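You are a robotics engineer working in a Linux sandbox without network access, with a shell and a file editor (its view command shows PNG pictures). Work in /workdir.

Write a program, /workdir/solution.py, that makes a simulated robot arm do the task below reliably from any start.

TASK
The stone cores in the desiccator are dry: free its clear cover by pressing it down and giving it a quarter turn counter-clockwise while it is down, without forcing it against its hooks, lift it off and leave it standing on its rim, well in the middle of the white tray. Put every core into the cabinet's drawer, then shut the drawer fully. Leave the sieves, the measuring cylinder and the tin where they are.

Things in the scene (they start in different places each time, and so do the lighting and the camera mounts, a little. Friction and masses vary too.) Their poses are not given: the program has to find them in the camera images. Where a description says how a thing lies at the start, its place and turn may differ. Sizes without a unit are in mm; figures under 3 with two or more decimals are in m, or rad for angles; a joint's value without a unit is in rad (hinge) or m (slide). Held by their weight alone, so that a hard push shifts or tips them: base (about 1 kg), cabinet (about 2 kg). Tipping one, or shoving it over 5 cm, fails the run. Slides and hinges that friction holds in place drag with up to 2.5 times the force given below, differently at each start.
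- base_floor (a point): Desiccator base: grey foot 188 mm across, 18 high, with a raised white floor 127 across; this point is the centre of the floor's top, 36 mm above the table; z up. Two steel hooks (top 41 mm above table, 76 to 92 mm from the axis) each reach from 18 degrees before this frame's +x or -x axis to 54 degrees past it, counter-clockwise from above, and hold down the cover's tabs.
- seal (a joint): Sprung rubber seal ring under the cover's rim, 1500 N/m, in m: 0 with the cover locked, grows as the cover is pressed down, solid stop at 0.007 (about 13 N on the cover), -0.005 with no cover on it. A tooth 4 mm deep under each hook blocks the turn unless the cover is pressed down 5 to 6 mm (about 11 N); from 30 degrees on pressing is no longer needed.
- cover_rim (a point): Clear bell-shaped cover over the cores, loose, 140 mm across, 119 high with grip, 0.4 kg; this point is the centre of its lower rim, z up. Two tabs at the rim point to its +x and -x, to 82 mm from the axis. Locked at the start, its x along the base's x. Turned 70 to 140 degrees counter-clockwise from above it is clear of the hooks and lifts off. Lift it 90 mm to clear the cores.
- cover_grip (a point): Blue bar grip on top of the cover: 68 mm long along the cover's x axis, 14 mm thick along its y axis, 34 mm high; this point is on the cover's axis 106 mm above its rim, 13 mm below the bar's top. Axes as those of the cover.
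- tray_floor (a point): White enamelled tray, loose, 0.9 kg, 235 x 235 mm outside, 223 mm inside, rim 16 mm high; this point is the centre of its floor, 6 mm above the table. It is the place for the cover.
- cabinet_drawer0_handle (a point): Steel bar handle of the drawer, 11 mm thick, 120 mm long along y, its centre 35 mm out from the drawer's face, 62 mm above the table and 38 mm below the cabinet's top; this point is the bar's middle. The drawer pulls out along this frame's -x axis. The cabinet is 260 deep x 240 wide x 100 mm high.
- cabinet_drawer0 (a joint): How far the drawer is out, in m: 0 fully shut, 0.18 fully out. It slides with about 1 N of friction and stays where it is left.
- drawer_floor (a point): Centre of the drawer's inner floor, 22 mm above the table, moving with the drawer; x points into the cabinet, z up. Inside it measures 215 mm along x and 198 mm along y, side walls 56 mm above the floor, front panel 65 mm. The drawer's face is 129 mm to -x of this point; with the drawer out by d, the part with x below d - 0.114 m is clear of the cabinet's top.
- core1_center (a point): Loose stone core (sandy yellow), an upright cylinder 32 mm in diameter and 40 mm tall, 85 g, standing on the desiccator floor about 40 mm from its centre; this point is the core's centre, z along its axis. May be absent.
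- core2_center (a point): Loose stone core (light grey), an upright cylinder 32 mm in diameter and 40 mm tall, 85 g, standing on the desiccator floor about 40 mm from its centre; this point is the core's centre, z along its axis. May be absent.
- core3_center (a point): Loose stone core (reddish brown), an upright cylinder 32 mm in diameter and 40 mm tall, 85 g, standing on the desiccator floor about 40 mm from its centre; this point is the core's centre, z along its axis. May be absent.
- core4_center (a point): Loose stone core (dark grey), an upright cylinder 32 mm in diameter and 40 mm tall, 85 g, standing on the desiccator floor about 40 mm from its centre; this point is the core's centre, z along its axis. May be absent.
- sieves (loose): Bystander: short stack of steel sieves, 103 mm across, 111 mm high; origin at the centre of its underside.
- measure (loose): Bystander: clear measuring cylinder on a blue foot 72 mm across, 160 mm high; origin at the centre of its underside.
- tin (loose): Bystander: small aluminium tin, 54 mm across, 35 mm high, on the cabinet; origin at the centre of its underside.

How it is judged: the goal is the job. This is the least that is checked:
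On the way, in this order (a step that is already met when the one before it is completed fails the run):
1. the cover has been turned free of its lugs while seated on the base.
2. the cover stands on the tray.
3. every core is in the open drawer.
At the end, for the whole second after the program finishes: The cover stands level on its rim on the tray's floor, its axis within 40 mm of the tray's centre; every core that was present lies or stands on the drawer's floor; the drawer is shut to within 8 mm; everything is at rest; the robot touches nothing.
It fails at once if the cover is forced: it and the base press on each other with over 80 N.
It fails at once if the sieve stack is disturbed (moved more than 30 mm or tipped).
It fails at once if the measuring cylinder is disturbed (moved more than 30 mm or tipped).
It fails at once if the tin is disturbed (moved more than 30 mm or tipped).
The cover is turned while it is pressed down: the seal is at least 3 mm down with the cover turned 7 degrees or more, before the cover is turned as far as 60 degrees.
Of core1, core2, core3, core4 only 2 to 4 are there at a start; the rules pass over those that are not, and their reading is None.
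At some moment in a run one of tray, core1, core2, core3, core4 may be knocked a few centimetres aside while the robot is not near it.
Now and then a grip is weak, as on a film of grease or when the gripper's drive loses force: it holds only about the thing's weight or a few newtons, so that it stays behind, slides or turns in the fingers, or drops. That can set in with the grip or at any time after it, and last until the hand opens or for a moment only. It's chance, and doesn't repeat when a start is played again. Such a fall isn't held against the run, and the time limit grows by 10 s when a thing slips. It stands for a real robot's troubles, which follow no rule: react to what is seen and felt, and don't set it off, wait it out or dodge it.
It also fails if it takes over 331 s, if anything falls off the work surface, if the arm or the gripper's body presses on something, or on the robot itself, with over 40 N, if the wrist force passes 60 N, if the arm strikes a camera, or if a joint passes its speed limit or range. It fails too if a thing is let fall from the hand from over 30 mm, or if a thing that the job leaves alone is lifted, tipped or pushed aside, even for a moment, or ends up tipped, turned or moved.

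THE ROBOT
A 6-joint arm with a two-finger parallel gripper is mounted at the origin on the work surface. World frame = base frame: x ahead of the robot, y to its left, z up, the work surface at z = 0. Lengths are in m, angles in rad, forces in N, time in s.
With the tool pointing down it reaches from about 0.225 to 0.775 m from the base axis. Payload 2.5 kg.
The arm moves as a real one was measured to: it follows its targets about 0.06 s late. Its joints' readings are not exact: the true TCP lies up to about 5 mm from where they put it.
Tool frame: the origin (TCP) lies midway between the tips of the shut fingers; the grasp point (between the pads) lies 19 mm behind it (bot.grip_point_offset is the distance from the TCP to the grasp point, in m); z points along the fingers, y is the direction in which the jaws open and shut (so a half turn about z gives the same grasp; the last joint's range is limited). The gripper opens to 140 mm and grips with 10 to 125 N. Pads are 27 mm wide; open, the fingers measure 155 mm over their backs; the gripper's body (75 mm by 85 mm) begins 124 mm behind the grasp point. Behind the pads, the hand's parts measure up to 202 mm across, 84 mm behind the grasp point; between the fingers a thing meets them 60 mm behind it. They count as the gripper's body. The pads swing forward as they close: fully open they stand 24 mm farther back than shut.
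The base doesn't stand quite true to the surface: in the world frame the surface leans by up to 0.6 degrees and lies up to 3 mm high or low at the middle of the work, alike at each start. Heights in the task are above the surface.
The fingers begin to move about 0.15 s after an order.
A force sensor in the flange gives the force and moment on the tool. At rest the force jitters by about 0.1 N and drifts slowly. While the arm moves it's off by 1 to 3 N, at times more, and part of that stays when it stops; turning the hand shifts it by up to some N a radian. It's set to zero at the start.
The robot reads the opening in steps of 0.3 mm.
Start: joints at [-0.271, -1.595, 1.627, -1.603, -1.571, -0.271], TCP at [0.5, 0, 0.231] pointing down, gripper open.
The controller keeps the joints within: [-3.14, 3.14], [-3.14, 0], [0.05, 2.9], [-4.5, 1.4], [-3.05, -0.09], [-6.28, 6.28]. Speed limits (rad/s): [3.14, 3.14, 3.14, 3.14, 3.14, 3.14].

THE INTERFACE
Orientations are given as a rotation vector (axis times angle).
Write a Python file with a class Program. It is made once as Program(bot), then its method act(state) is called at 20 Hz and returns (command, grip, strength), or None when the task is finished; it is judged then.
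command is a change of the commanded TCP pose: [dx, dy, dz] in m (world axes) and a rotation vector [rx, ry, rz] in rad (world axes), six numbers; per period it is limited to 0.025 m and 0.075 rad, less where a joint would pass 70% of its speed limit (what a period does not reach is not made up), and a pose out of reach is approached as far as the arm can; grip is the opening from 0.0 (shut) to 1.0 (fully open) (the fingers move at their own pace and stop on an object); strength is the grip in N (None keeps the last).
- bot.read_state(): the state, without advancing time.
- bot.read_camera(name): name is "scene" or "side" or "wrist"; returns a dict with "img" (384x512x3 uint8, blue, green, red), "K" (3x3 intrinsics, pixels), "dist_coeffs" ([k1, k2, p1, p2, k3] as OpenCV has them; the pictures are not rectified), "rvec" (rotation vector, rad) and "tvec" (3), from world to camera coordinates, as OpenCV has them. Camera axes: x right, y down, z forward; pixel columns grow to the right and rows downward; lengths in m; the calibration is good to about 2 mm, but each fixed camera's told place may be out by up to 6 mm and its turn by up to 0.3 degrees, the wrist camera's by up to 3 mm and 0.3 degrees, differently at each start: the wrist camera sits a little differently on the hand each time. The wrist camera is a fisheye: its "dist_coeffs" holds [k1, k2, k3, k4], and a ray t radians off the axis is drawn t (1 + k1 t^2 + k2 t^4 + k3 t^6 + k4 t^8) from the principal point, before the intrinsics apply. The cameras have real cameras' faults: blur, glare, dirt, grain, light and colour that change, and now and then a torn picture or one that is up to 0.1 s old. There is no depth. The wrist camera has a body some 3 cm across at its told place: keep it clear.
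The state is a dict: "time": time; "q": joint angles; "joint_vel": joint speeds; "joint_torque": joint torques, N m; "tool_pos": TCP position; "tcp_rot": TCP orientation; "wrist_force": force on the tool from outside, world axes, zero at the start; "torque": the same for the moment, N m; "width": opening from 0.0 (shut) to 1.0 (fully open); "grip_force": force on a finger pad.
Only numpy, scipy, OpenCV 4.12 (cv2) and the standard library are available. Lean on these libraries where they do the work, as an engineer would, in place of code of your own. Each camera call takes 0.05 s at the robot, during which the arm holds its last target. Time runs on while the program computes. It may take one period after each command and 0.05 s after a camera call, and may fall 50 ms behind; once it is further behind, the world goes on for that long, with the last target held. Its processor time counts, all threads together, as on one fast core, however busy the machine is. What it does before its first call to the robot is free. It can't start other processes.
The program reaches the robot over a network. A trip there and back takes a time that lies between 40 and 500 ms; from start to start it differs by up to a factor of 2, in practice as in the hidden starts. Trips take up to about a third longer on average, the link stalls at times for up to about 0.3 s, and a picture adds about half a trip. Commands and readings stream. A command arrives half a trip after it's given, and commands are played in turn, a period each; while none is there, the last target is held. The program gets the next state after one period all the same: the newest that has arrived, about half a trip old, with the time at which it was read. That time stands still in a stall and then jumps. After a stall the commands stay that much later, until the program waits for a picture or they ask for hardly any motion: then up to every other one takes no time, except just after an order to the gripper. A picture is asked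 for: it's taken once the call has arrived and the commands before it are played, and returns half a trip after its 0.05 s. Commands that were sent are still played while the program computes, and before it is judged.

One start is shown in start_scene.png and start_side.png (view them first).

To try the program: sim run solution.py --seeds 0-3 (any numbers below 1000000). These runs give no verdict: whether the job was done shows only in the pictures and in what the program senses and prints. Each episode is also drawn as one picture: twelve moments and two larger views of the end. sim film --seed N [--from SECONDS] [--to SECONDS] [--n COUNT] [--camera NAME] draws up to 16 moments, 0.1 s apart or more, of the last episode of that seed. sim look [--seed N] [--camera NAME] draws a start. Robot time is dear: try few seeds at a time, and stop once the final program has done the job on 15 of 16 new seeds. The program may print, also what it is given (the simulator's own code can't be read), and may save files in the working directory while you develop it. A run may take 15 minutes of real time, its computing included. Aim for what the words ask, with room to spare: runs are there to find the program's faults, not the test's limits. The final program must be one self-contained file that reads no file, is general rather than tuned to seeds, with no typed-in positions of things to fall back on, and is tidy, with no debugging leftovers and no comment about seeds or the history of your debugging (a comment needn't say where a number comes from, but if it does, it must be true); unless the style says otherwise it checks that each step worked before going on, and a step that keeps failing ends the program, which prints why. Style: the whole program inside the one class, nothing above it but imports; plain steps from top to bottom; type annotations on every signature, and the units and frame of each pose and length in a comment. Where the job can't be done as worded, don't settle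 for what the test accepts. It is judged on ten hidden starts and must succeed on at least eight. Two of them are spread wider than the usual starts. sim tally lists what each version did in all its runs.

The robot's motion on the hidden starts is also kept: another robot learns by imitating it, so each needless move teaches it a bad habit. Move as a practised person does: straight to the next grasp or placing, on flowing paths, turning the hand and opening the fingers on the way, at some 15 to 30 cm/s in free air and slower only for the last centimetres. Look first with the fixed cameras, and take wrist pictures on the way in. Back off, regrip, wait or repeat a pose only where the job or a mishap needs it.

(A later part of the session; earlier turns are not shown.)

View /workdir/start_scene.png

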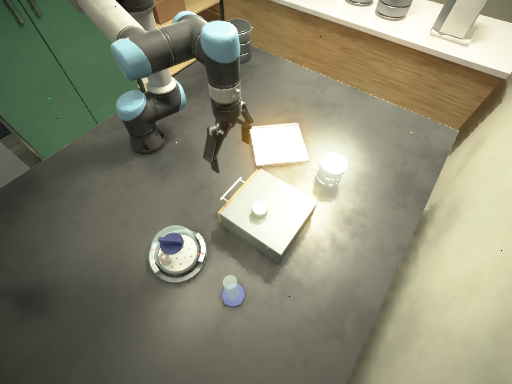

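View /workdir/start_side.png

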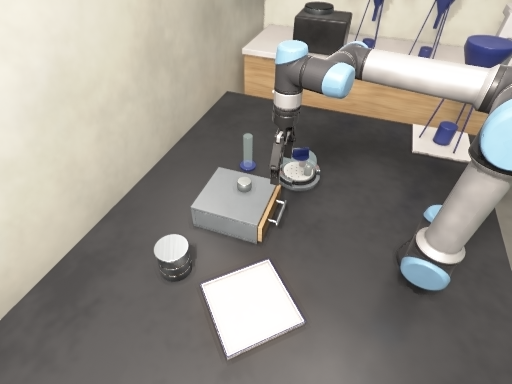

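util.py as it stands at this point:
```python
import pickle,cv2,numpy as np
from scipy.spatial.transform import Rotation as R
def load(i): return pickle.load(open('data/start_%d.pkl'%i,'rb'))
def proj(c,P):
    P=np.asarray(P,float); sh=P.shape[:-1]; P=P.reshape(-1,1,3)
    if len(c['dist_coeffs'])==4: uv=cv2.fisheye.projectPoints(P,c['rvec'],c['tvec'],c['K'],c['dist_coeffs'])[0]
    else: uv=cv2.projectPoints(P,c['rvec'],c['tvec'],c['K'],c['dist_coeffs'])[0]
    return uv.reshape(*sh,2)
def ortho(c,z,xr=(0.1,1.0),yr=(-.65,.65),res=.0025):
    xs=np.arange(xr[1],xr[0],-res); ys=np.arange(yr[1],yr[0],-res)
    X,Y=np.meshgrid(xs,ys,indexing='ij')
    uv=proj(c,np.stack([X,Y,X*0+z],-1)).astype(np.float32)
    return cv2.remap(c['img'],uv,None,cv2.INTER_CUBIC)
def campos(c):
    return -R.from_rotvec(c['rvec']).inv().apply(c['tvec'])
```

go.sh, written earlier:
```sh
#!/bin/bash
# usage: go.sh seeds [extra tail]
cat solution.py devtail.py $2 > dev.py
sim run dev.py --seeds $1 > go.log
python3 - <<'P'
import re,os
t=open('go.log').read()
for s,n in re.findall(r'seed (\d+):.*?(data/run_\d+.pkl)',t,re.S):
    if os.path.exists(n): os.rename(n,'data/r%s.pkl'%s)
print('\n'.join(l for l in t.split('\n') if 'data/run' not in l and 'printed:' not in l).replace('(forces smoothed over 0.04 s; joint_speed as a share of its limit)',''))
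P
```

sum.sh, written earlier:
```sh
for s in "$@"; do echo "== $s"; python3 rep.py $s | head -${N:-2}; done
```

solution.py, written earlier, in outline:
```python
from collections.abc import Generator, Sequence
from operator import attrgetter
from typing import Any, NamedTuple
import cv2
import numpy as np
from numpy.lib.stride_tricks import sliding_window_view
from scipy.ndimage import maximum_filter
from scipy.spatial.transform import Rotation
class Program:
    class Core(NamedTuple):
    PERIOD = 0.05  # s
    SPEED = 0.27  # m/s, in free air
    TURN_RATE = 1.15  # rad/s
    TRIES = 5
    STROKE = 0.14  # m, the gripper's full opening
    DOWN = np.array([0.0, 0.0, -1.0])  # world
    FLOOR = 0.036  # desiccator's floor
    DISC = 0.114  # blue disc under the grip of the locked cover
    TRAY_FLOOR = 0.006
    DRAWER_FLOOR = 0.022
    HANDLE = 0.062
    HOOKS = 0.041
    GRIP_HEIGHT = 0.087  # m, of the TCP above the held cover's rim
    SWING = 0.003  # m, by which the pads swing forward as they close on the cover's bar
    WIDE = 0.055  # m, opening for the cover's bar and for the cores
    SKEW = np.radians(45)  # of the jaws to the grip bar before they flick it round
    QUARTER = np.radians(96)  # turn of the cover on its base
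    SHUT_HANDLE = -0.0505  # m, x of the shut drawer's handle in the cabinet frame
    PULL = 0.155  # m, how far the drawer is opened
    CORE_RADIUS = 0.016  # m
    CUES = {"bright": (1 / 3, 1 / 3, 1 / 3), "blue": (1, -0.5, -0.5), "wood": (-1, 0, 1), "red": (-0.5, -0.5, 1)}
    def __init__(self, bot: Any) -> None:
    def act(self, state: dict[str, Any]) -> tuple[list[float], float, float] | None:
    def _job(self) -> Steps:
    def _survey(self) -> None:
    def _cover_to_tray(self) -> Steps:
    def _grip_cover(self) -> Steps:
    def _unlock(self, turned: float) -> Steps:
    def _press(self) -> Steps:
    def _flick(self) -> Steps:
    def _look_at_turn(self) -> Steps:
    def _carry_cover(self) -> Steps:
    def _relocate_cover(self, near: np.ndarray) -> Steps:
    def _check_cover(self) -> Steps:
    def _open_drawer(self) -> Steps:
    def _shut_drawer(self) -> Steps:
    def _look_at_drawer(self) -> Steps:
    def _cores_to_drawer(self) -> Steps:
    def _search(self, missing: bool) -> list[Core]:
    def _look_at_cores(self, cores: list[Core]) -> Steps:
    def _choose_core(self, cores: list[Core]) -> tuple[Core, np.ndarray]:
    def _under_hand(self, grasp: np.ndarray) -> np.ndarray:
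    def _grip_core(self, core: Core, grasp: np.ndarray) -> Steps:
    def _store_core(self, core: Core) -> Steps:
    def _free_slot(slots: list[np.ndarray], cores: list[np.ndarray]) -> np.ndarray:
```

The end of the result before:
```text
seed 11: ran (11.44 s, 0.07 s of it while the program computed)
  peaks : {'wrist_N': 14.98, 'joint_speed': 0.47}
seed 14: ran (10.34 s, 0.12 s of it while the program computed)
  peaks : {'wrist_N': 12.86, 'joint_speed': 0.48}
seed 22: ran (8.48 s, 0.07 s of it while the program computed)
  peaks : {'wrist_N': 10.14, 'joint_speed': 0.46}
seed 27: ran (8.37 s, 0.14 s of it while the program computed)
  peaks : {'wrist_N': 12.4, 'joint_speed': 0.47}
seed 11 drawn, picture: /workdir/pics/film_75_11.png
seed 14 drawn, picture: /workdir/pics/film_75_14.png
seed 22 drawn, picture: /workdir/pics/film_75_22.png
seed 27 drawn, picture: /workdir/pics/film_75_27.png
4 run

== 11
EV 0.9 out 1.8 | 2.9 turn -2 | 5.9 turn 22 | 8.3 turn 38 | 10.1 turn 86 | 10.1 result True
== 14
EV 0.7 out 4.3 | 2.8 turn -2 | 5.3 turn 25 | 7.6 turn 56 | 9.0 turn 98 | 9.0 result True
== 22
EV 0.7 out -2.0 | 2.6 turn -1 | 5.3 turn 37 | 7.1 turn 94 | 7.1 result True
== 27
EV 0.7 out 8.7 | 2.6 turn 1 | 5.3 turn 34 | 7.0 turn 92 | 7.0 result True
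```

```bash
cd /workdir && ./go.sh 3,7,11,30 | grep -v drawn; N=2 bash sum.sh 3 7 11 30
```

```text
seed 3: ran (56.91 s, 0.43 s of it while the program computed)
  peaks : {'wrist_N': 27.76, 'joint_speed': 0.47}
    Done.
seed 7: ran (54.96 s, 0.49 s of it while the program computed)
  peaks : {'wrist_N': 12.76, 'joint_speed': 0.48}
    Done.
seed 11: ran (56.28 s, 0.33 s of it while the program computed)
  peaks : {'wrist_N': 17.65, 'joint_speed': 0.56}
    Done.
seed 30: ran (47.57 s, 0.42 s of it while the program computed)
  peaks : {'wrist_N': 21.31, 'joint_speed': 0.56}
    Done.
4 run

== 3
EV 0.7 out 7.1 | 2.9 turn 1 | 5.5 turn 42 | 7.2 turn 98 | 10.8 ah 3.5 ds 3.2 | 12.6 ontray True 13.3 | 19.3 cores u78,u74,u74,u64 | 23.7 cores l39,l35 | 23.7 ah 0.0 | 29.3 cores u84,u73,u67 | 33.3 cores u66,l36,l34 | 33.3 ah 0.5 | 37.7 cores u84,u82 | 41.9 cores u71,u65,l35,l34 | 41.9 ah 1.5 | 45.8 cores u78 | 49.8 cores u75,u71,u65,l33 | 49.8 ah 0.0 | 55.1 out 0.8 | 55.5 ontray True 7.1
touch [(458.5, -382.0, -3.3), (371.0, 255.0, 0.3), (513.7, 108.5, -2.3)]
== 7
EV 0.8 out 0.9 | 3.0 turn -5 | 5.7 turn 40 | 7.4 turn 96 | 11.7 ah 2.9 ds 2.8 | 13.2 ontray True 2.0 | 20.4 cores u80,u76,u73,u72 | 24.4 cores  | 24.4 ah 0.5 | 29.3 cores u78,u70,u69,u37 | 32.9 cores u67 | 32.9 ah 1.0 | 36.7 cores u82,u73 | 40.6 cores u65 | 40.6 ah -0.5 | 44.0 cores u72 | 47.6 cores u76,u66,l35 | 47.6 ah -0.0 | 53.0 out -0.5 | 53.5 ontray True 9.4
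touch [(534.0, -361.0, -3.5), (506.0, 399.0, 2.1), (539.4, 2.3, -1.3)]
== 11
EV 0.9 out 1.8 | 2.9 turn 2 | 5.8 turn 25 | 8.2 turn 42 | 9.9 turn 90 | 13.8 ah -3.5 ds -4.7 | 17.0 ontray True 4.5 | 24.1 cores u85,u37,u33 | 27.9 cores u90 | 31.9 cores  | 31.9 ah -1.1 | 35.0 strays (0.13 0.25)2.8,(0.47 0.02)4.2,(0.58 0.32)8.0 | 38.0 cores l50 | 42.5 cores u74 | 49.5 strays (0.09 0.21)2.8,(0.12 0.19)3.0,(0.13 0.24)3.7,(0.17 0.27)3.2,(0.47 0.01)3.1 | 54.3 out -0.8 | 54.9 ontray True 5.4
touch [(404.5, 299.0, 0.3), (440.0, -420.0, -3.8), (527.1, -173.2, -2.4)]
== 30
EV 0.7 out 0.3 | 2.6 turn -0 | 5.0 turn 37 | 6.7 turn 97 | 10.1 ah -2.5 ds -2.5 | 12.6 ontray True 2.0 | 19.3 cores u83,u73,u69 | 23.3 cores  | 23.3 ah -1.0 | 28.1 cores u90,u69 | 31.7 cores u62 | 31.7 ah -0.5 | 35.8 cores u77 | 39.6 cores u69,u65 | 39.6 ah -0.5 | 41.4 strays (0.41 -0.76)3.5,(0.49 0.08)3.7,(0.62 0.12)3.8,(0.75 -0.21)2.8 | 45.7 out -0.6 | 46.1 ontray True 5.4
touch [(491.5, 277.5, 0.0), (458.0, -300.0, -3.6), (598.9, -108.9, -1.7)]
```

```bash
cd /workdir && python3 rep.py 3 t | cut -c1-150 | sed -n 4,90p; python3 rep.py 11 t | cut -c1-150 | sed -n 4,90p
```

View /workdir/pics/z.png

```text
 0.00  37 cover_to_tray/grip_cover/move                              [ 465. -378.  179.]   57 Fz -2.7..1.9 lat 1.8 w 55.1
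 2.56   2 cover_to_tray/grip_cover/look/hold                         [ 465. -378.  179.]   57 Fz -1.6..-0.6 lat 0.8 w 55.1
 2.67  16 cover_to_tray/grip_cover/unlock/move                       [ 458.5 -382.   118. ]   50 Fz -2.5..0.5 lat 0.4 w 55.1
 3.73  20 cover_to_tray/grip_cover/unlock/press                      [ 458.5 -382.   102.7]   50 Fz -1.2..8.3 lat 5.2 w 55.1
 4.72   9 cover_to_tray/grip_cover/unlock/flick                      [ 458.5 -382.   104.7]   71 Fz 8.5..9.7 lat 11.6 w 29.9
 5.17   2 cover_to_tray/grip_cover/unlock/look_at_turn/look/hold     [ 458.5 -382.   104.7]   71 Fz 7.9..9.1 lat 2.7 w 12.1
 5.28   1 cover_to_tray/grip_cover/unlock                            [ 458.5 -382.   109.4]   71 Fz 8.4..8.4 lat 0.5 w 12.1
 5.58  25 cover_to_tray/grip_cover/unlock/move                       [ 461.4 -381.6  109.4]  126 Fz 1.7..9.1 lat 4.1 w 12.1
 6.82   2 cover_to_tray/grip_cover/unlock/look_at_turn/look/hold     [ 461.4 -381.6  109.4]  126 Fz 2.8..3.1 lat 3.0 w 12.1
 6.92  66 cover_to_tray/carry_cover/move                             [374. 258. 153.]   89 Fz -8.1..3.2 lat 5.5 w 12.1
10.47   2 cover_to_tray/carry_cover/look/hold                        [374. 258. 153.]   89 Fz -5.8..-5.7 lat 1.1 w 12.1
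10.57  16 cover_to_tray/carry_cover/move                             [371.  255.   94.7]   89 Fz -6.3..-1.7 lat 0.7 w 12.1
11.63  10 cover_to_tray/carry_cover/feel                             [371.  255.   93.3]   89 Fz -5.4..1.3 lat 1.1 w 12.1
12.13   1 cover_to_tray/carry_cover/hold                             [371.  255.   93.3]   89 Fz 4.7..4.7 lat 1.8 w 12.1
12.18   2 cover_to_tray/carry_cover/look/hold                        [371.  255.   93.3]   89 Fz 10.9..15.9 lat 5.9 w 12.1
12.28  41 open_drawer/move                                           [512.   73.5  49.6]   89 Fz -3.7..5.9 lat 1.4 w 35.9
14.60   4 open_drawer/close/hold                                     [512.   73.5  49.6]   89 Fz -1.6..-1.2 lat 0.2 w 35.9
14.80   5 open_drawer/close                                          [512.   73.5  49.6]   89 Fz -1.0..-0.7 lat 0.2 w 15.6
15.05  26 open_drawer/move                                           [364.1  76.1  49.6]   89 Fz -11.1..-1.2 lat 10.4 w 9.9
16.35   5 open_drawer/hold                                           [364.1  76.1  49.6]   89 Fz -9.5..-8.8 lat 6.5 w 9.9
16.60  47 cores_to_drawer/look_at_cores/move                         [ 369.4 -379.5  150. ]   -1 Fz -9.7..1.0 lat 6.6 w 55.1
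18.94   2 cores_to_drawer/look_at_cores/look/hold                    [ 369.4 -379.5  150. ]   -1 Fz -1.2..0.5 lat 1.0 w 55.1
19.05  27 cores_to_drawer/grip_core/move                             [ 501.9 -389.8   44.7]  -11 Fz -2.2..1.0 lat 0.7 w 55.1
20.78   4 cores_to_drawer/grip_core/close/hold                       [ 501.9 -389.8   44.7]  -11 Fz -2.1..-0.7 lat 0.1 w 55.1
20.98   4 cores_to_drawer/grip_core/close                            [ 501.9 -389.8   44.7]  -11 Fz -1.0..-0.7 lat 0.1 w 41.1
21.18  43 cores_to_drawer/store_core/move                            [451.7  -5.5 135. ]   -1 Fz -3.2..0.9 lat 0.9 w 31.2
23.33   2 cores_to_drawer/store_core/look/hold                       [451.7  -5.5 135. ]   -1 Fz -1.9..-1.5 lat 0.6 w 31.2
23.43  27 cores_to_drawer/store_core/move                            [513.7 108.5  36.8]   -1 Fz -3.3..0.7 lat 1.5 w 31.2
25.03  26 cores_to_drawer/store_core/feel                            [513.7 108.5  31.7]   -1 Fz -1.8..3.8 lat 1.2 w 31.2
26.32   3 cores_to_drawer/store_core/hold                            [513.7 108.5  31.7]   -1 Fz 5.9..12.1 lat 2.2 w 31.2
26.48  49 cores_to_drawer/look_at_cores/move                         [ 376.2 -336.9  130. ]   -1 Fz -3.9..1.3 lat 2.1 w 55.1
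28.93   2 cores_to_drawer/look_at_cores/look/hold                    [ 376.2 -336.9  130. ]   -1 Fz -1.1..-0.6 lat 0.7 w 55.1
29.03  24 cores_to_drawer/grip_core/move                             [ 470.2 -339.    44.7]   -1 Fz -2.2..1.2 lat 0.9 w 55.1
30.57   4 cores_to_drawer/grip_core/close/hold                       [ 470.2 -339.    44.7]   -1 Fz -1.2..-0.6 lat 0.1 w 55.1
30.77   4 cores_to_drawer/grip_core/close                            [ 470.2 -339.    44.7]   -1 Fz -0.9..-0.3 lat 0.1 w 43.0
30.97  39 cores_to_drawer/store_core/move                            [451.7  -5.5 135. ]   -1 Fz -4.6..0.9 lat 0.7 w 31.2
32.92   2 cores_to_drawer/store_core/look/hold                       [451.7  -5.5 135. ]   -1 Fz -1.6..-0.7 lat 0.7 w 31.2
33.00  26 cores_to_drawer/store_core/move                            [463.7 109.3  32.9]   -1 Fz -4.0..0.0 lat 1.2 w 31.2
34.57   3 cores_to_drawer/store_core/hold                            [463.7 109.3  32.9]   -1 Fz -2.6..6.5 lat 1.4 w 31.2
34.71  52 cores_to_drawer/look_at_cores/move                         [ 366.1 -386.7  130. ]  -21 Fz -3.1..6.3 lat 1.8 w 55.1
37.32   2 cores_to_drawer/look_at_cores/look/hold                    [ 366.1 -386.7  130. ]  -21 Fz 0.3..0.3 lat 0.6 w 55.1
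37.42  23 cores_to_drawer/grip_core/move                             [ 450.8 -419.    44.7]  -21 Fz -1.2..1.3 lat 0.9 w 55.1
38.91   4 cores_to_drawer/grip_core/close/hold                       [ 450.8 -419.    44.7]  -21 Fz -0.7..-0.2 lat 0.1 w 55.1
39.10   4 cores_to_drawer/grip_core/close                            [ 450.8 -419.    44.7]  -21 Fz -0.0..0.4 lat 0.1 w 38.9
39.30  45 cores_to_drawer/store_core/move                            [451.7  -5.5 135. ]   -1 Fz -3.7..1.4 lat 1.4 w 31.0
41.56   2 cores_to_drawer/store_core/look/hold                       [451.7  -5.5 135. ]   -1 Fz -1.2..-0.8 lat 1.2 w 31.0
41.65  23 cores_to_drawer/store_core/move                            [512.4  38.5  32.9]   -1 Fz -4.0..27.1 lat 4.2 w 31.0
43.04   3 cores_to_drawer/store_core/hold                            [512.4  38.5  32.9]   -1 Fz 23.4..23.8 lat 4.5 w 31.0
43.19  46 cores_to_drawer/look_at_cores/move                         [ 375.8 -368.1  130. ]   -1 Fz -3.3..27.8 lat 4.9 w 55.1
45.49   2 cores_to_drawer/look_at_cores/look/hold                    [ 375.8 -368.1  130. ]   -1 Fz -0.7..0.9 lat 0.6 w 55.1
45.59  21 cores_to_drawer/grip_core/move                             [ 425.8 -369.    44.7]   -1 Fz -2.2..0.5 lat 0.6 w 55.1
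46.96   4 cores_to_drawer/grip_core/close/hold                       [ 425.8 -369.    44.7]   -1 Fz -1.2..-0.7 lat 0.1 w 55.1
47.15   4 cores_to_drawer/grip_core/close                            [ 425.8 -369.    44.7]   -1 Fz -1.1..-0.7 lat 0.1 w 41.1
47.36  41 cores_to_drawer/store_core/move                            [451.7  -5.5 135. ]   -1 Fz -3.3..0.7 lat 0.7 w 31.2
49.40   2 cores_to_drawer/store_core/look/hold                       [451.7  -5.5 135. ]   -1 Fz -0.6..-0.5 lat 0.8 w 31.2
49.51  21 cores_to_drawer/store_core/move                            [462.4  39.4  33. ]   -1 Fz -4.0..0.9 lat 0.7 w 31.2
50.81   3 cores_to_drawer/store_core/hold                            [462.4  39.4  33. ]   -1 Fz -2.2..0.9 lat 1.5 w 31.2
50.96  51 shut_drawer/move                                           [501.1  73.7  50.7]   -1 Fz -2.7..7.6 lat 21.8 w 55.1
53.52   9 shut_drawer/feel                                           [501.6  73.7  50.7]   -1 Fz -0.4..5.1 lat 11.7 w 55.1
53.97  15 shut_drawer/look_at_drawer/move                            [469.6  74.2 130. ]   -1 Fz -4.1..6.4 lat 12.4 w 55.1
54.71   2 shut_drawer/look_at_drawer/look/hold                       [469.6  74.2 130. ]   -1 Fz -1.0..-0.9 lat 0.3 w 55.1
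54.82   1                                                            [469.6  74.2 130. ]   -1 Fz -0.8..-0.8 lat 0.2 w 55.1
 0.00  32 cover_to_tray/grip_cover/move                              [405. 303. 179.]   33 Fz -1.3..3.3 lat 0.8 w 55.1
 2.52   2 cover_to_tray/grip_cover/look/hold                         [405. 303. 179.]   33 Fz 0.7..1.2 lat 0.8 w 55.1
 2.62  21 cover_to_tray/grip_cover/unlock/move                       [404.5 299.  118. ]   13 Fz -0.6..2.5 lat 1.2 w 55.1
 4.00  18 cover_to_tray/grip_cover/unlock/press                      [404.5 299.  106.3]   13 Fz 0.3..9.6 lat 2.9 w 55.1
 4.89   9 cover_to_tray/grip_cover/unlock/flick                      [404.5 299.  108.3]   34 Fz 10.1..11.2 lat 5.9 w 43.8
 5.34   2 cover_to_tray/grip_cover/unlock/look_at_turn/look/hold     [404.5 299.  108.3]   34 Fz 11.5..12.3 lat 1.2 w 20.8
 5.44   4 cover_to_tray/grip_cover/unlock/hold                       [404.5 299.  108.3]   34 Fz 11.6..12.2 lat 1.2 w 12.3
 5.98  26 cover_to_tray/grip_cover/unlock/move                       [403.  296.5 106.3]   79 Fz -0.7..12.1 lat 6.1 w 55.1
 7.28   9 cover_to_tray/grip_cover/unlock/flick                      [403.  296.5 108.3]  100 Fz 8.1..11.7 lat 5.7 w 44.1
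 7.72   2 cover_to_tray/grip_cover/unlock/look_at_turn/look/hold     [403.  296.5 108.3]  100 Fz 10.9..11.1 lat 4.9 w 20.5
 7.83   1 cover_to_tray/grip_cover/unlock                            [403.  296.5 113. ]  100 Fz 12.6..12.6 lat 1.2 w 13.4
 8.21  25 cover_to_tray/grip_cover/unlock/move                       [401.  292.4 113. ]  154 Fz 4.6..11.6 lat 3.3 w 12.1
 9.46   2 cover_to_tray/grip_cover/unlock/look_at_turn/look/hold     [401.  292.4 113. ]  154 Fz 4.5..5.3 lat 2.9 w 12.1
 9.56  70 cover_to_tray/carry_cover/move                             [ 440. -414.  153.]   92 Fz -7.6..6.1 lat 4.1 w 12.1
13.37   2 cover_to_tray/carry_cover/look/hold                        [ 440. -414.  153.]   92 Fz -3.0..-0.9 lat 0.8 w 12.1
13.45  16 cover_to_tray/carry_cover/move                             [ 440.  -420.   101.1]   92 Fz -3.9..-1.1 lat 0.8 w 12.1
14.59  39 cover_to_tray/carry_cover/feel                             [ 440.  -420.    89.2]   92 Fz -3.2..1.0 lat 1.5 w 12.1
16.54   1 cover_to_tray/carry_cover/hold                             [ 440.  -420.    89.2]   92 Fz 7.2..7.2 lat 3.9 w 12.1
16.59   2 cover_to_tray/carry_cover/look/hold                        [ 440.  -420.    89.2]   92 Fz 10.8..15.9 lat 8.7 w 12.1
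16.69  46 open_drawer/move                                           [ 530.3 -138.1   47.4]   92 Fz -1.4..18.7 lat 9.4 w 35.9
19.31   4 open_drawer/close/hold                                     [ 530.3 -138.1   47.4]   92 Fz -0.6..1.1 lat 0.1 w 35.9
19.52   5 open_drawer/close                                          [ 530.3 -138.1   47.4]   92 Fz 0.9..1.2 lat 0.1 w 21.9
19.77  27 open_drawer/move                                           [ 377.2 -142.1   47.4]   92 Fz -6.4..9.7 lat 5.9 w 9.9
21.10   5 open_drawer/hold                                           [ 377.2 -142.1   47.4]   92 Fz -6.8..-5.1 lat 2.1 w 9.9
21.37  46 cores_to_drawer/look_at_cores/move                         [316.  291.5 150. ]    2 Fz -5.2..3.2 lat 2.1 w 55.1
23.67   2 cores_to_drawer/look_at_cores/look/hold                    [316.  291.5 150. ]    2 Fz 0.2..0.7 lat 0.9 w 55.1
23.77  25 cores_to_drawer/grip_core/move                             [418.5 253.9  48.3]    2 Fz -0.6..2.3 lat 1.6 w 55.1
25.43   4 cores_to_drawer/grip_core/close/hold                       [418.5 253.9  48.3]    2 Fz -0.6..1.1 lat 0.2 w 55.1
25.62   5 cores_to_drawer/grip_core/close                            [418.5 253.9  48.3]    2 Fz 0.7..1.9 lat 0.2 w 41.1
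25.88  16 cores_to_drawer/store_core/move                            [427.6 191.3 135.3]    2 Fz -1.8..10.7 lat 5.7 w 0.0
26.67  16 cores_to_drawer/look_at_cores/move                         [332.5 226.5 150. ]    2 Fz -0.5..2.3 lat 0.7 w 55.1
27.48   2 cores_to_drawer/look_at_cores/look/hold                    [332.5 226.5 150. ]    2 Fz 0.2..0.3 lat 0.6 w 55.1
27.57  24 cores_to_drawer/grip_core/move                             [418.7 251.4  48.2]    2 Fz -0.8..1.9 lat 0.9 w 55.1
29.18   4 cores_to_drawer/grip_core/close/hold                       [418.7 251.4  48.2]    2 Fz -0.8..1.3 lat 0.2 w 55.1
29.38   5 cores_to_drawer/grip_core/close                            [418.7 251.4  48.2]    2 Fz 0.8..1.5 lat 0.2 w 43.0
29.64  37 cores_to_drawer/store_core/move                            [464.1 -59.8 135. ]    2 Fz -2.5..10.2 lat 4.6 w 31.2
31.48   2 cores_to_drawer/store_core/look/hold                       [464.1 -59.8 135. ]    2 Fz -0.3..0.1 lat 1.0 w 31.2
31.59  27 cores_to_drawer/store_core/move                            [ 527.1 -173.2   34.2]    2 Fz -1.8..0.6 lat 0.8 w 31.2
33.27  19 cores_to_drawer/store_core/feel                            [ 527.1 -173.2   31.6]    2 Fz -0.8..4.8 lat 1.8 w 31.2
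34.22   3 cores_to_drawer/store_core/hold                            [ 527.1 -173.2   31.6]    2 Fz 7.0..12.3 lat 4.8 w 31.2
34.37  51 cores_to_drawer/look_at_cores/move                         [492.  317.6 150. ]    2 Fz -2.7..14.4 lat 5.5 w 55.1
37.54   2 cores_to_drawer/look_at_cores/look/hold                    [492.  317.6 150. ]    2 Fz 0.3..0.5 lat 0.7 w 55.1
37.64  26 cores_to_drawer/grip_core/move                             [585.8 311.2   5.8]  -10 Fz -1.1..1.7 lat 0.7 w 55.1
39.35   4 cores_to_drawer/grip_core/close/hold                       [585.8 311.2   5.8]  -10 Fz -0.4..1.3 lat 0.1 w 55.1
39.55   5 cores_to_drawer/grip_core/close                            [585.8 311.2   5.8]  -10 Fz 0.4..1.2 lat 2.1 w 43.0
39.80  46 cores_to_drawer/store_core/move                            [464.1 -59.8 135. ]    2 Fz -2.4..8.2 lat 5.9 w 31.0
42.09   2 cores_to_drawer/store_core/look/hold                       [464.1 -59.8 135. ]    2 Fz -1.1..-0.2 lat 1.0 w 31.0
42.20  26 cores_to_drawer/store_core/move                            [ 477.1 -174.5   43.6]    2 Fz -1.9..2.1 lat 0.9 w 31.0
43.80  99 cores_to_drawer/store_core/feel                            [ 477.1 -174.5   24.1]    2 Fz -1.4..3.8 lat 1.4 w 31.0
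48.75   3 cores_to_drawer/store_core/hold                            [ 477.1 -174.5   24.1]    2 Fz 7.0..11.3 lat 4.6 w 31.0
48.90  52 shut_drawer/move                                           [ 514.2 -138.5   49.6]    2 Fz -2.6..13.1 lat 10.6 w 55.1
52.13  17 shut_drawer/feel                                           [ 516.8 -138.4   49.6]    2 Fz 0.8..3.1 lat 6.3 w 55.1
52.98  15 shut_drawer/look_at_drawer/move                            [ 482.7 -139.3  130. ]    2 Fz -1.6..8.0 lat 14.6 w 55.1
53.58   2 shut_drawer/look_at_drawer/look/hold                       [ 482.7 -139.3  130. ]    2 Fz -0.6..-0.6 lat 0.1 w 55.1
53.83   1                                                            [ 482.7 -139.3  130. ]    2 Fz 1.3..1.3 lat 0.1 w 55.1
```

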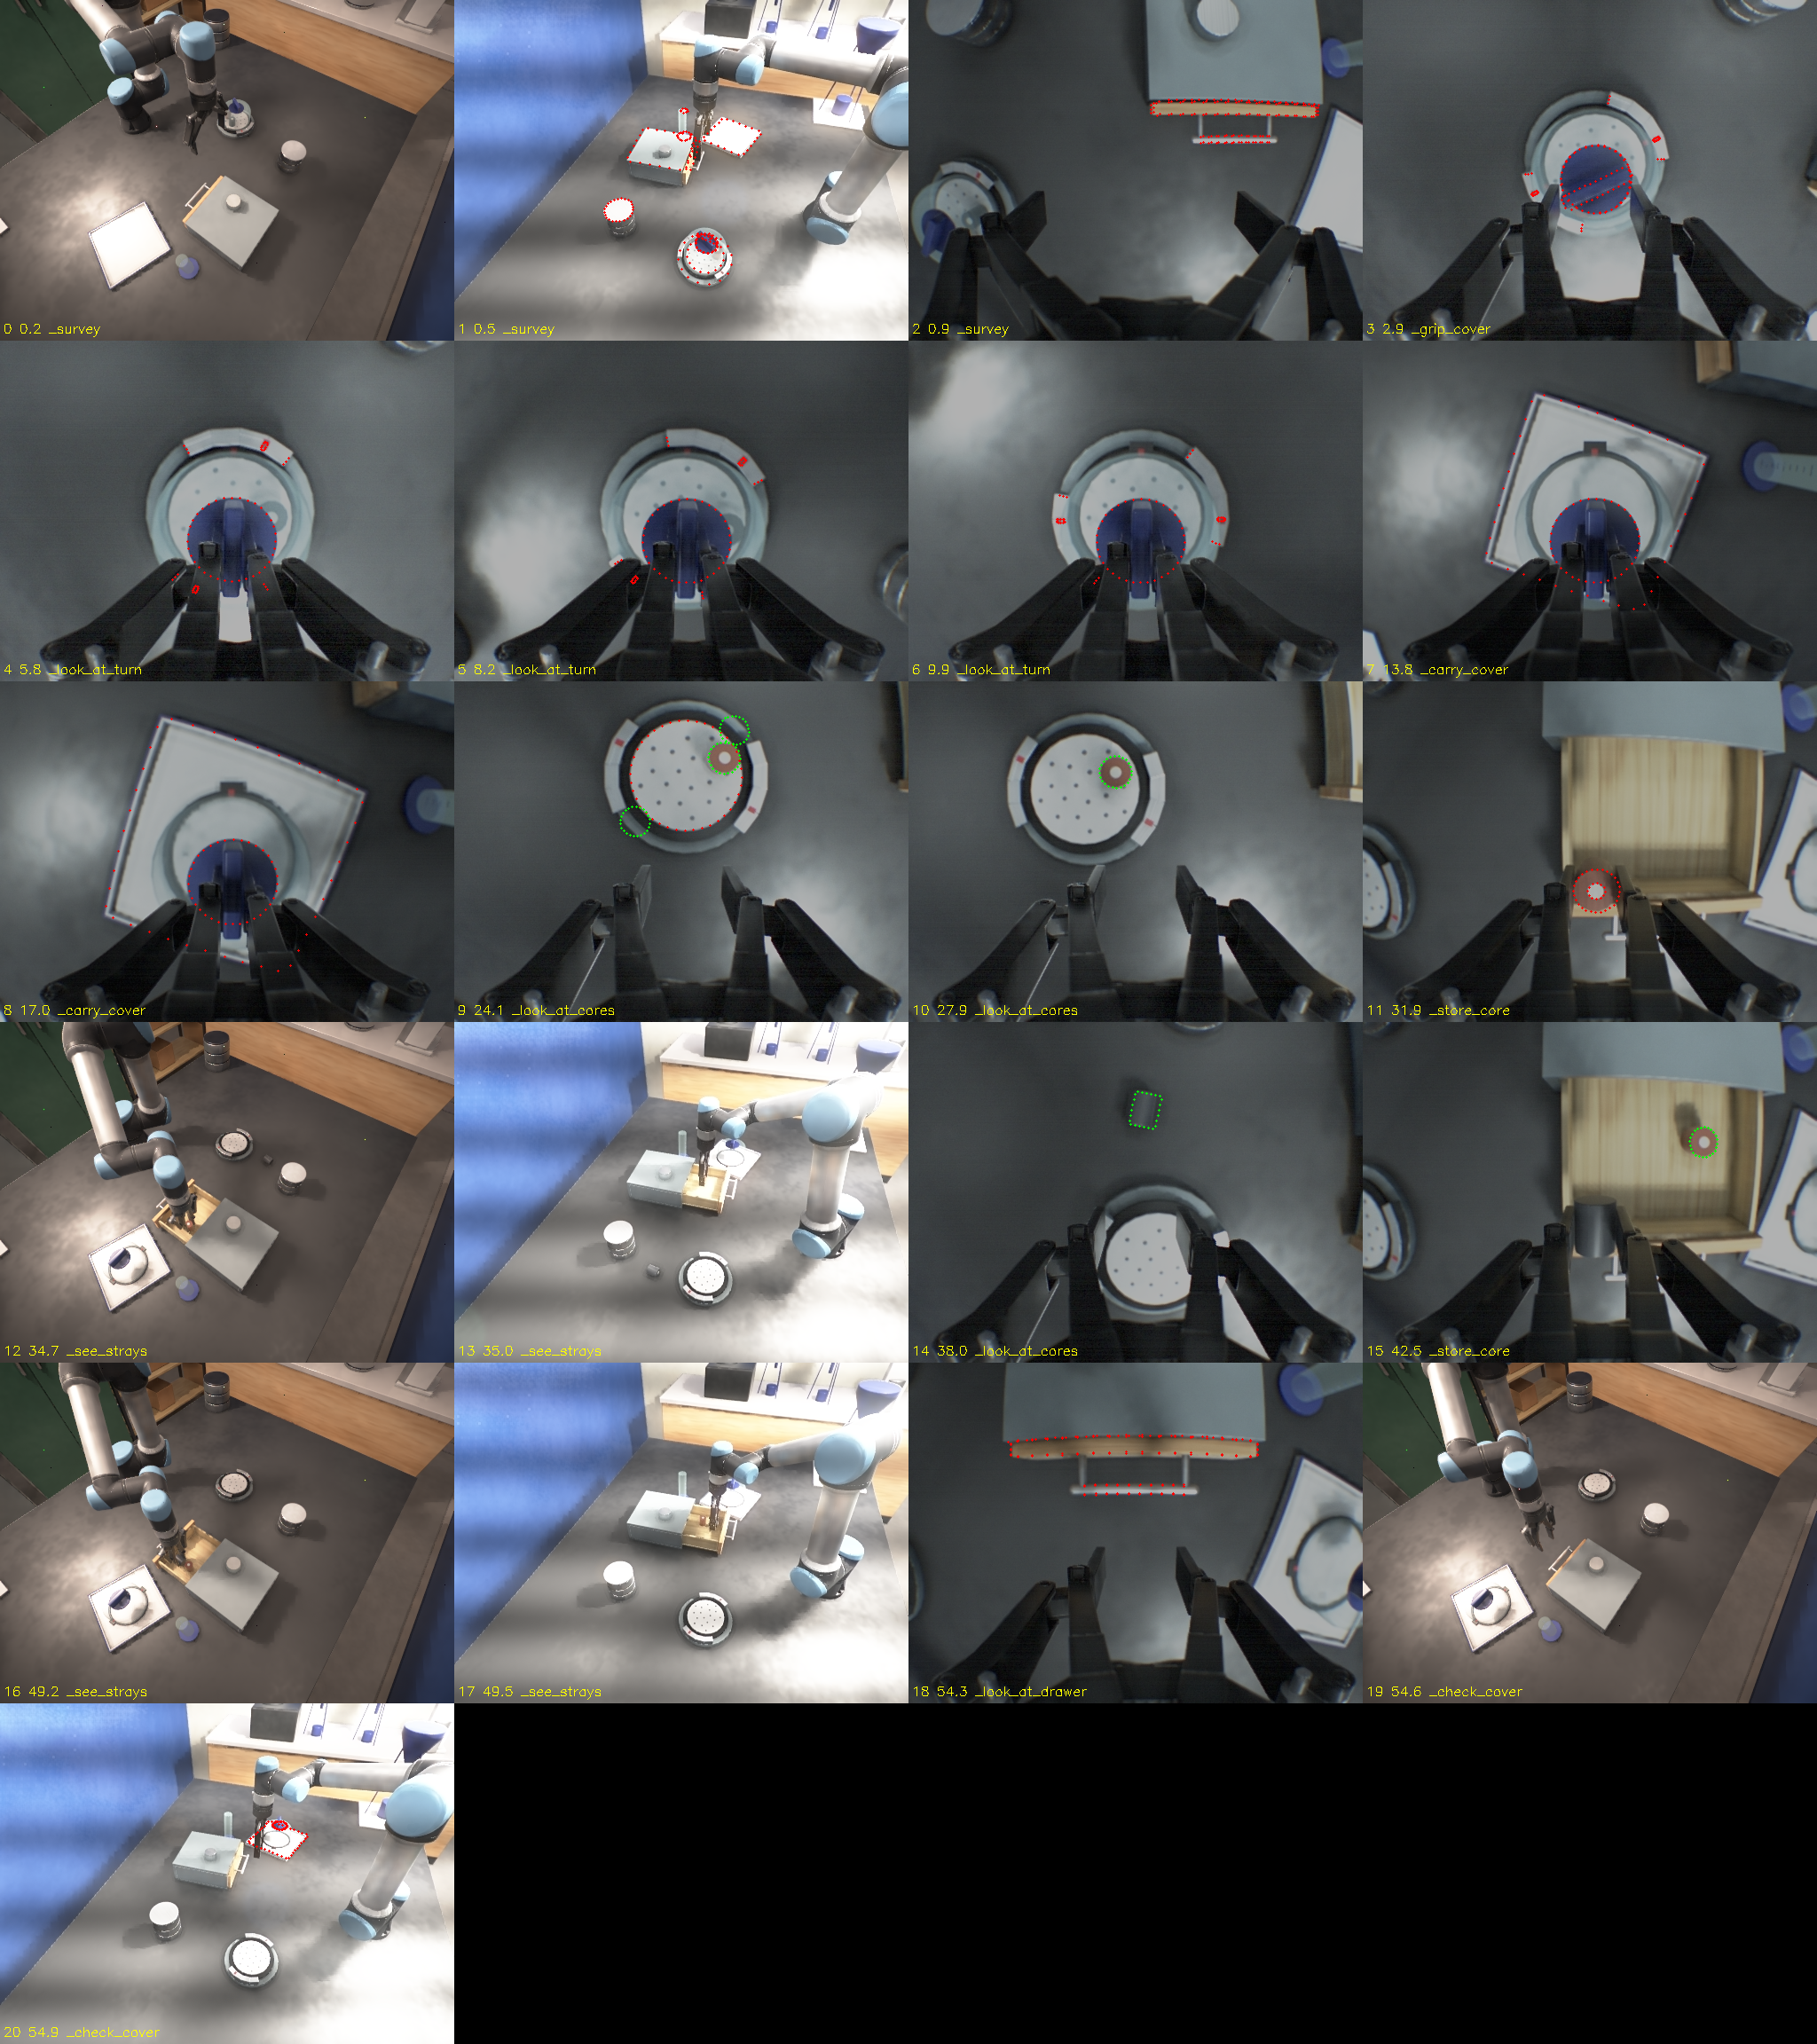

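```bash
cd /workdir && python3 rep.py 7 t | grep -E "open_drawer|store_core/(hold|feel)|shut|carry"| cut -c1-140;  python3 rep.py 30 t | grep -E "open_drawer|store_core/(hold|feel)|shut|carry"| cut -c1-140; python3 rep.py 3 x 14.9 16.9 | cut -c1-150 | tail -n +4 | awk 'NR%2==0'; python3 - <<'P'
import cv2
im=cv2.imread('/workdir/pics/z.png'); cv2.imwrite('/workdir/pics/z2.png',im[384:768+384])
P
```

View /workdir/pics/z2.png

```text
 7.12  75 cover_to_tray/carry_cover/move                             [506. 402. 153.]   87 Fz -8.1..5.0 lat 5.0 w 12.1
11.18   2 cover_to_tray/carry_cover/look/hold                        [506. 402. 153.]   87 Fz -5.1..-4.6 lat 1.1 w 12.1
11.28  16 cover_to_tray/carry_cover/move                             [506.  399.   94.5]   87 Fz -5.3..-0.4 lat 0.4 w 12.1
12.51   4 cover_to_tray/carry_cover/feel                             [506.  399.   95.1]   87 Fz -4.8..4.0 lat 1.9 w 12.1
12.71   1 cover_to_tray/carry_cover/hold                             [506.  399.   95.1]   87 Fz 6.2..6.2 lat 2.1 w 12.1
12.76   2 cover_to_tray/carry_cover/look/hold                        [506.  399.   95.1]   87 Fz 5.4..6.3 lat 2.2 w 12.1
12.86  55 open_drawer/move                                           [542.8 -32.9  48.5]   87 Fz -2.4..5.2 lat 2.3 w 35.9
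15.92   4 open_drawer/close/hold                                     [542.8 -32.9  48.5]   87 Fz -0.9..0.3 lat 0.4 w 35.9
16.12   6 open_drawer/close                                          [542.8 -32.9  48.5]   87 Fz -2.2..0.4 lat 11.8 w 11.8
16.43  27 open_drawer/move                                           [388.9 -25.5  48.5]   87 Fz -6.5..1.4 lat 3.2 w 9.9
17.77   5 open_drawer/hold                                           [388.9 -25.5  48.5]   87 Fz -7.0..-4.6 lat 1.7 w 9.9
25.76  21 cores_to_drawer/store_core/feel                            [539.4   2.3  32.7]   -3 Fz -1.4..3.5 lat 2.0 w 31.2
26.81   3 cores_to_drawer/store_core/hold                            [539.4   2.3  32.7]   -3 Fz 5.6..8.9 lat 1.9 w 31.2
34.18   3 cores_to_drawer/store_core/hold                            [489.5   4.7  33.7]   -3 Fz -1.2..-0.4 lat 0.1 w 31.2
41.72   3 cores_to_drawer/store_core/hold                            [536.1 -67.6  33.7]   -3 Fz -1.9..-1.5 lat 0.1 w 31.2
48.64   3 cores_to_drawer/store_core/hold                            [486.1 -65.2  33.6]   -3 Fz -1.3..-0.4 lat 0.1 w 31.2
48.79  51 shut_drawer/move                                           [525.7 -32.1  50.7]   -3 Fz -2.4..3.8 lat 2.7 w 55.1
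51.34  10 shut_drawer/feel                                           [526.3 -32.1  50.7]   -3 Fz -0.5..4.7 lat 9.0 w 55.1
51.84  15 shut_drawer/look_at_drawer/move                            [494.3 -30.6 130. ]   -3 Fz -2.5..8.1 lat 14.8 w 55.1
52.59   2 shut_drawer/look_at_drawer/look/hold                       [494.3 -30.6 130. ]   -3 Fz 0.9..1.9 lat 0.5 w 55.1
 6.44  61 cover_to_tray/carry_cover/move                             [ 470. -300.  153.]   95 Fz -7.9..3.3 lat 6.2 w 13.4
 9.75   2 cover_to_tray/carry_cover/look/hold                        [ 470. -300.  153.]   95 Fz -6.3..-5.2 lat 0.3 w 13.4
 9.84  16 cover_to_tray/carry_cover/move                             [ 458. -300.   98.]   95 Fz -6.9..-2.4 lat 0.5 w 13.4
10.90  25 cover_to_tray/carry_cover/feel                             [ 458.  -300.    89.4]   95 Fz -5.5..7.2 lat 4.5 w 13.4
12.15   1 cover_to_tray/carry_cover/hold                             [ 458.  -300.    89.4]   95 Fz 10.0..10.0 lat 6.5 w 13.4
12.20   2 cover_to_tray/carry_cover/look/hold                        [ 458.  -300.    89.4]   95 Fz 16.5..21.3 lat 11.5 w 13.4
12.30  44 open_drawer/move                                           [601.8 -73.6  47.7]   95 Fz -2.3..5.6 lat 2.4 w 35.9
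14.77   4 open_drawer/close/hold                                     [601.8 -73.6  47.7]   95 Fz -1.4..-0.3 lat 0.2 w 35.9
14.96   5 open_drawer/close                                          [601.8 -73.6  47.7]   95 Fz -0.5..5.8 lat 15.9 w 11.8
15.22  27 open_drawer/move                                           [447.6 -85.7  47.7]   95 Fz -8.8..0.2 lat 16.2 w 9.9
16.56   5 open_drawer/hold                                           [447.6 -85.7  47.7]   95 Fz 0.9..2.7 lat 7.6 w 9.9
24.64  14 cores_to_drawer/store_core/feel                            [ 598.9 -108.9   32.3]    4 Fz -1.2..4.5 lat 1.9 w 31.2
25.34   3 cores_to_drawer/store_core/hold                            [ 598.9 -108.9   32.3]    4 Fz 7.8..13.6 lat 7.8 w 31.2
32.99   3 cores_to_drawer/store_core/hold                            [ 549.  -112.8   33.2]    4 Fz -1.5..-0.6 lat 0.1 w 31.2
40.70   3 cores_to_drawer/store_core/hold                            [593.4 -39.1  33.2]    4 Fz -1.2..-0.5 lat 0.1 w 31.2
40.85  55 shut_drawer/move                                           [584.2 -75.   49.9]    4 Fz -3.3..4.7 lat 9.2 w 55.1
44.12   9 shut_drawer/feel                                           [585.1 -74.9  49.9]    4 Fz 2.1..6.2 lat 10.8 w 55.1
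44.56  15 shut_drawer/look_at_drawer/move                            [552.8 -77.4 130. ]    4 Fz -3.0..8.9 lat 15.7 w 55.1
45.31   2 shut_drawer/look_at_drawer/look/hold                       [552.8 -77.4 130. ]    4 Fz -0.2..2.1 lat 0.3 w 55.1
open_drawer/close 15.00 [512.   73.5  49.6] 89 [512.   73.5  49.6] [-2.8 -0.1 -1. ] [-0.1  0.4  0.2] 15.6 0.0
open_drawer/move 15.09 [511.1  73.5  49.6] 89 [512.   73.5  49.6] [-2.4 -0.9 -1.3] [-0.1  0.   0.3] 9.9 14.4
open_drawer/move 15.19 [505.8  73.6  49.6] 89 [512.   73.5  49.6] [-2.4 -0.9 -1.3] [-0.1 -0.2  0.3] 9.9 14.4
open_drawer/move 15.30 [494.1  73.8  49.6] 89 [511.9  73.5  49.6] [-0.9 -1.  -2.5] [ 0.2 -5.4  0.2] 9.9 14.3
open_drawer/move 15.39 [478.   74.1  49.6] 89 [510.1  73.5  49.5] [ 1.4 -0.1 -2.7] [ 0.8 -7.5  0.2] 9.9 14.3
open_drawer/move 15.49 [461.   74.4  49.6] 89 [503.1  73.7  49.5] [ 1.9  0.  -2.7] [ 1.3 -8.7  0.1] 9.9 14.3
open_drawer/move 15.60 [444.   74.7  49.6] 89 [488.7  73.9  49.5] [ 0.9  0.6 -4.5] [ 0.4 -7.8  0.2] 9.9 14.2
open_drawer/move 15.70 [427.   75.   49.6] 89 [472.   74.2  49.4] [ 2.7 -1.8 -5.3] [-0.9 -6.7  0.1] 9.9 14.1
open_drawer/move 15.80 [410.   75.3  49.6] 89 [454.9  74.5  49.4] [ 0.9 -1.2 -5.6] [-1.4 -6.7  0.1] 9.9 14.0
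open_drawer/move 15.90 [393.1  75.6  49.6] 89 [438.4  74.8  49.6] [  4.8  -0.5 -10.1] [ -0.6 -24.4  -0.3] 9.9 13.8
open_drawer/move 15.99 [378.   75.8  49.6] 89 [422.6  75.   49.4] [  4.8  -1.8 -11.1] [ -0.9 -18.5  -0.2] 9.9 13.8
open_drawer/move 16.10 [368.2  76.   49.6] 89 [404.1  75.4  49.4] [  2.8  -0.3 -10.4] [ -0.5 -18.1  -0.3] 9.9 13.7
open_drawer/move 16.20 [364.5  76.1  49.6] 89 [387.6  75.7  49.4] [ 2.8 -0.2 -9.4] [ -0.7 -15.2  -0.2] 9.9 13.7
open_drawer/move 16.30 [364.1  76.1  49.6] 89 [374.1  75.9  49.4] [ 1.4 -1.2 -8. ] [ -1.2 -11.6  -0.3] 9.9 13.8
open_drawer/hold 16.40 [364.1  76.1  49.6] 89 [366.5  76.1  49.4] [ 0.3 -1.3 -8.9] [ -1.2 -11.3  -0.4] 9.9 13.7
open_drawer/hold 16.49 [364.1  76.1  49.6] 89 [364.4  76.1  49.4] [ 1.8 -0.8 -9.5] [ -0.8 -13.8  -0.2] 9.9 13.8
wer/look_at_cores/move 16.60 [364.1  76.1  49.8] 89 [364.1  76.1  49.4] [ 2.2 -0.2 -9.7] [ -0.5 -15.4  -0.2] 9.9 13.8
wer/look_at_cores/move 16.70 [364.1  76.1  54. ] 89 [364.1  76.1  49.4] [ 2.3 -0.4 -9. ] [ -0.4 -15.   -0.3] 9.9 13.8
wer/look_at_cores/move 16.79 [364.1  75.9  67.3] 89 [364.1  76.1  49.4] [-2.3 -0.2 -1.2] [0.1 0.1 0.1] 15.9 0.0
wer/look_at_cores/move 16.90 [364.1  72.2  87.6] 88 [363.9  76.1  50.7] [-2.4  0.4 -1.9] [0.  0.3 0.2] 35.9 0.0
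```

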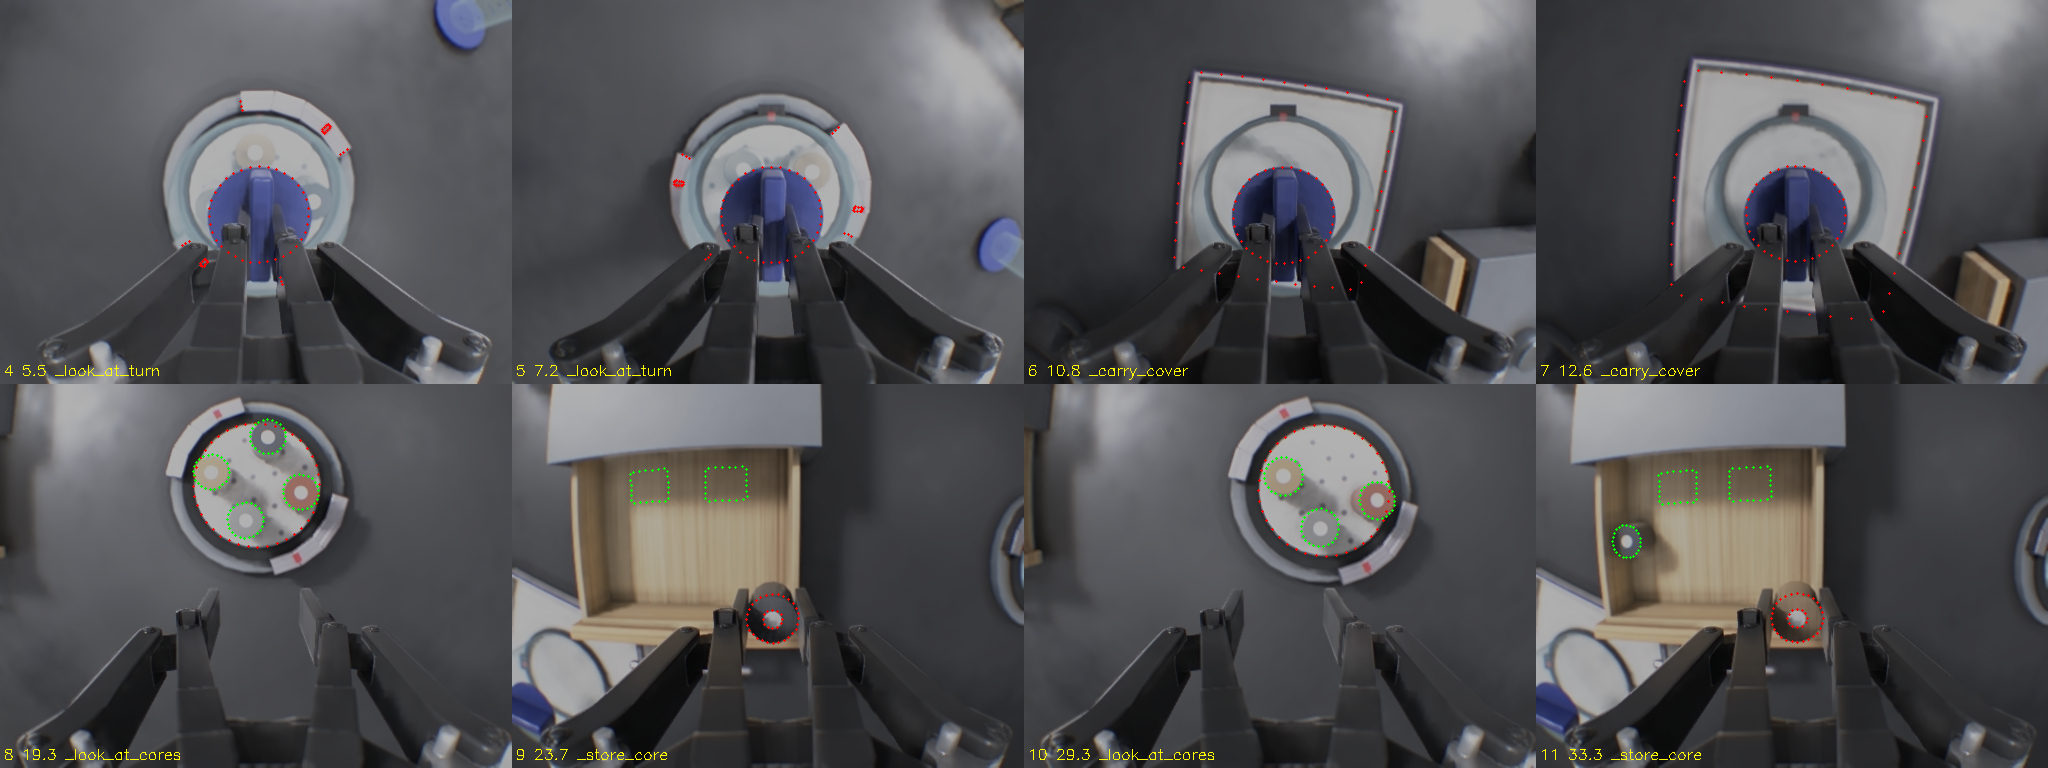

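```bash
cd /workdir && cat > t7.py <<'P'
from util import *; import glob,sys
from solution import Program
np.set_printoptions(precision=1,suppress=True,linewidth=200)
class B:
    def read_state(s): return dict(tool_pos=np.zeros(3),tcp_rot=[np.pi,0,0])
    def read_camera(s,n): return s.q
b=B(); P=Program(b)
def pic(p): b.q=p[2]; return P._picture('')
models={'old':[(0.012,'bright',P._box(.231,.231,10))],
 'two':[(0.016,'bright',P._box(.233,.233,10)),(0.006,'bright',P._box(.221,.221,10))],
 'two2':[(0.016,'bright',P._box(.235,.235,10)),(0.006,'bright',P._box(.223,.223,10))],
 'two3':[(0.016,'bright',P._box(.231,.231,10)),(0.006,'bright',P._box(.219,.219,10))],
 'outer':[(0.016,'bright',P._box(.234,.234,10))]}
R_={k:[] for k in models}
for f in sorted(glob.glob('keep/r*.pkl')+glob.glob('sc/r*.pkl')+glob.glob('sd/r*.pkl'))+['data/r%d.pkl'%i for i in (3,7,11,30)]:
    d=pickle.load(open(f,'rb')); ps=[p for p in d['pics'] if p[1]=='_carry_cover']
    if len(ps)<2: continue
    t0=d['finds'][1][3]; t=[x[3] for x in d['finds'] if x[1]=='_see_tray'][0]; fx=[pic(p) for p in d['pics'][:2]]; vs=[pic(p) for p in ps[:2]]
    for k,m in models.items():
        r=[P._find(v,m,t,.03,.002,np.radians(np.arange(0,90,2))) for v in ([vs[0]],[vs[1]],fx)]
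        R_[k].append([1e3*np.linalg.norm(r[0][0][:2]-r[1][0][:2]),1e3*np.linalg.norm(r[0][0][:2]-r[2][0][:2]),1e3*np.linalg.norm(r[1][0][:2]-r[2][0][:2]),*[100*x[1] for x in r]])
for k,v in R_.items(): print(k,np.mean(v,0),np.max(v,0)[:3],np.min(v,0)[3:])
T=np.array([t for i in (3,7,11,30) for t in pickle.load(open('data/r%d.pkl'%i,'rb'))['touches']]+[pickle.load(open(f,'rb'))['touches'][0] for f in glob.glob('keep/r*.pkl')+glob.glob('sd/r*.pkl')+glob.glob('sc/r*.pkl')])
A=np.c_[np.ones(len(T)),T[:,1],np.hypot(T[:,0],T[:,1])]; c=np.linalg.lstsq(A,T[:,2],rcond=None)[0]; print(c*1e3,(T[:,2]-A@c)*1e3)
A=np.c_[np.ones(len(T)),T[:,1],T[:,0]]; c=np.linalg.lstsq(A,T[:,2],rcond=None)[0]; print(c*1e3,(T[:,2]-A@c)*1e3)
P
python3 t7.py
```

```text
old [ 3.8  7.6  8.8 52.8 51.7 71.4] [11.7 14.6 17.2] [40.3 32.  57.4]
two [ 4.1  9.1  9.6 37.  40.5 58.7] [11.3 17.9 28.8] [28.2 32.1 43.1]
two2 [ 4.1 10.4  9.5 34.1 36.2 59.5] [17.  26.9 24.4] [27.9 27.3 38.8]
two3 [ 2.6  9.   8.2 40.  44.1 56.7] [10.8 18.9 27.2] [28.  32.  41.8]
outer [ 1.2  8.6  7.8 64.  64.1 75.2] [ 2.8 17.1 15.2] [53.4 53.3 48.6]
[-3.3  6.6  3.2] [ 0.6  0.4 -1.4  0.   0.6  0.2 -0.1  0.3  0.2 -0.4 -0.1  0.3  0.4  0.3 -0.1 -0.1 -0.1  0.1  0.1  0.5  0.4 -0.5 -0.4 -0.7 -0.4 -1.2 -0.1  0.3  0.4  0.5]
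[-1.5  6.6  0.3] [ 0.6  0.1 -1.6  0.2  0.8  0.1 -0.3  0.4  0.1 -0.4 -0.2  0.3  0.5  0.  -0.   0.1  0.  -0.2  0.3  0.5  0.6 -0.6 -0.4 -0.5 -0.5 -1.  -0.   0.5  0.2  0.5]
```

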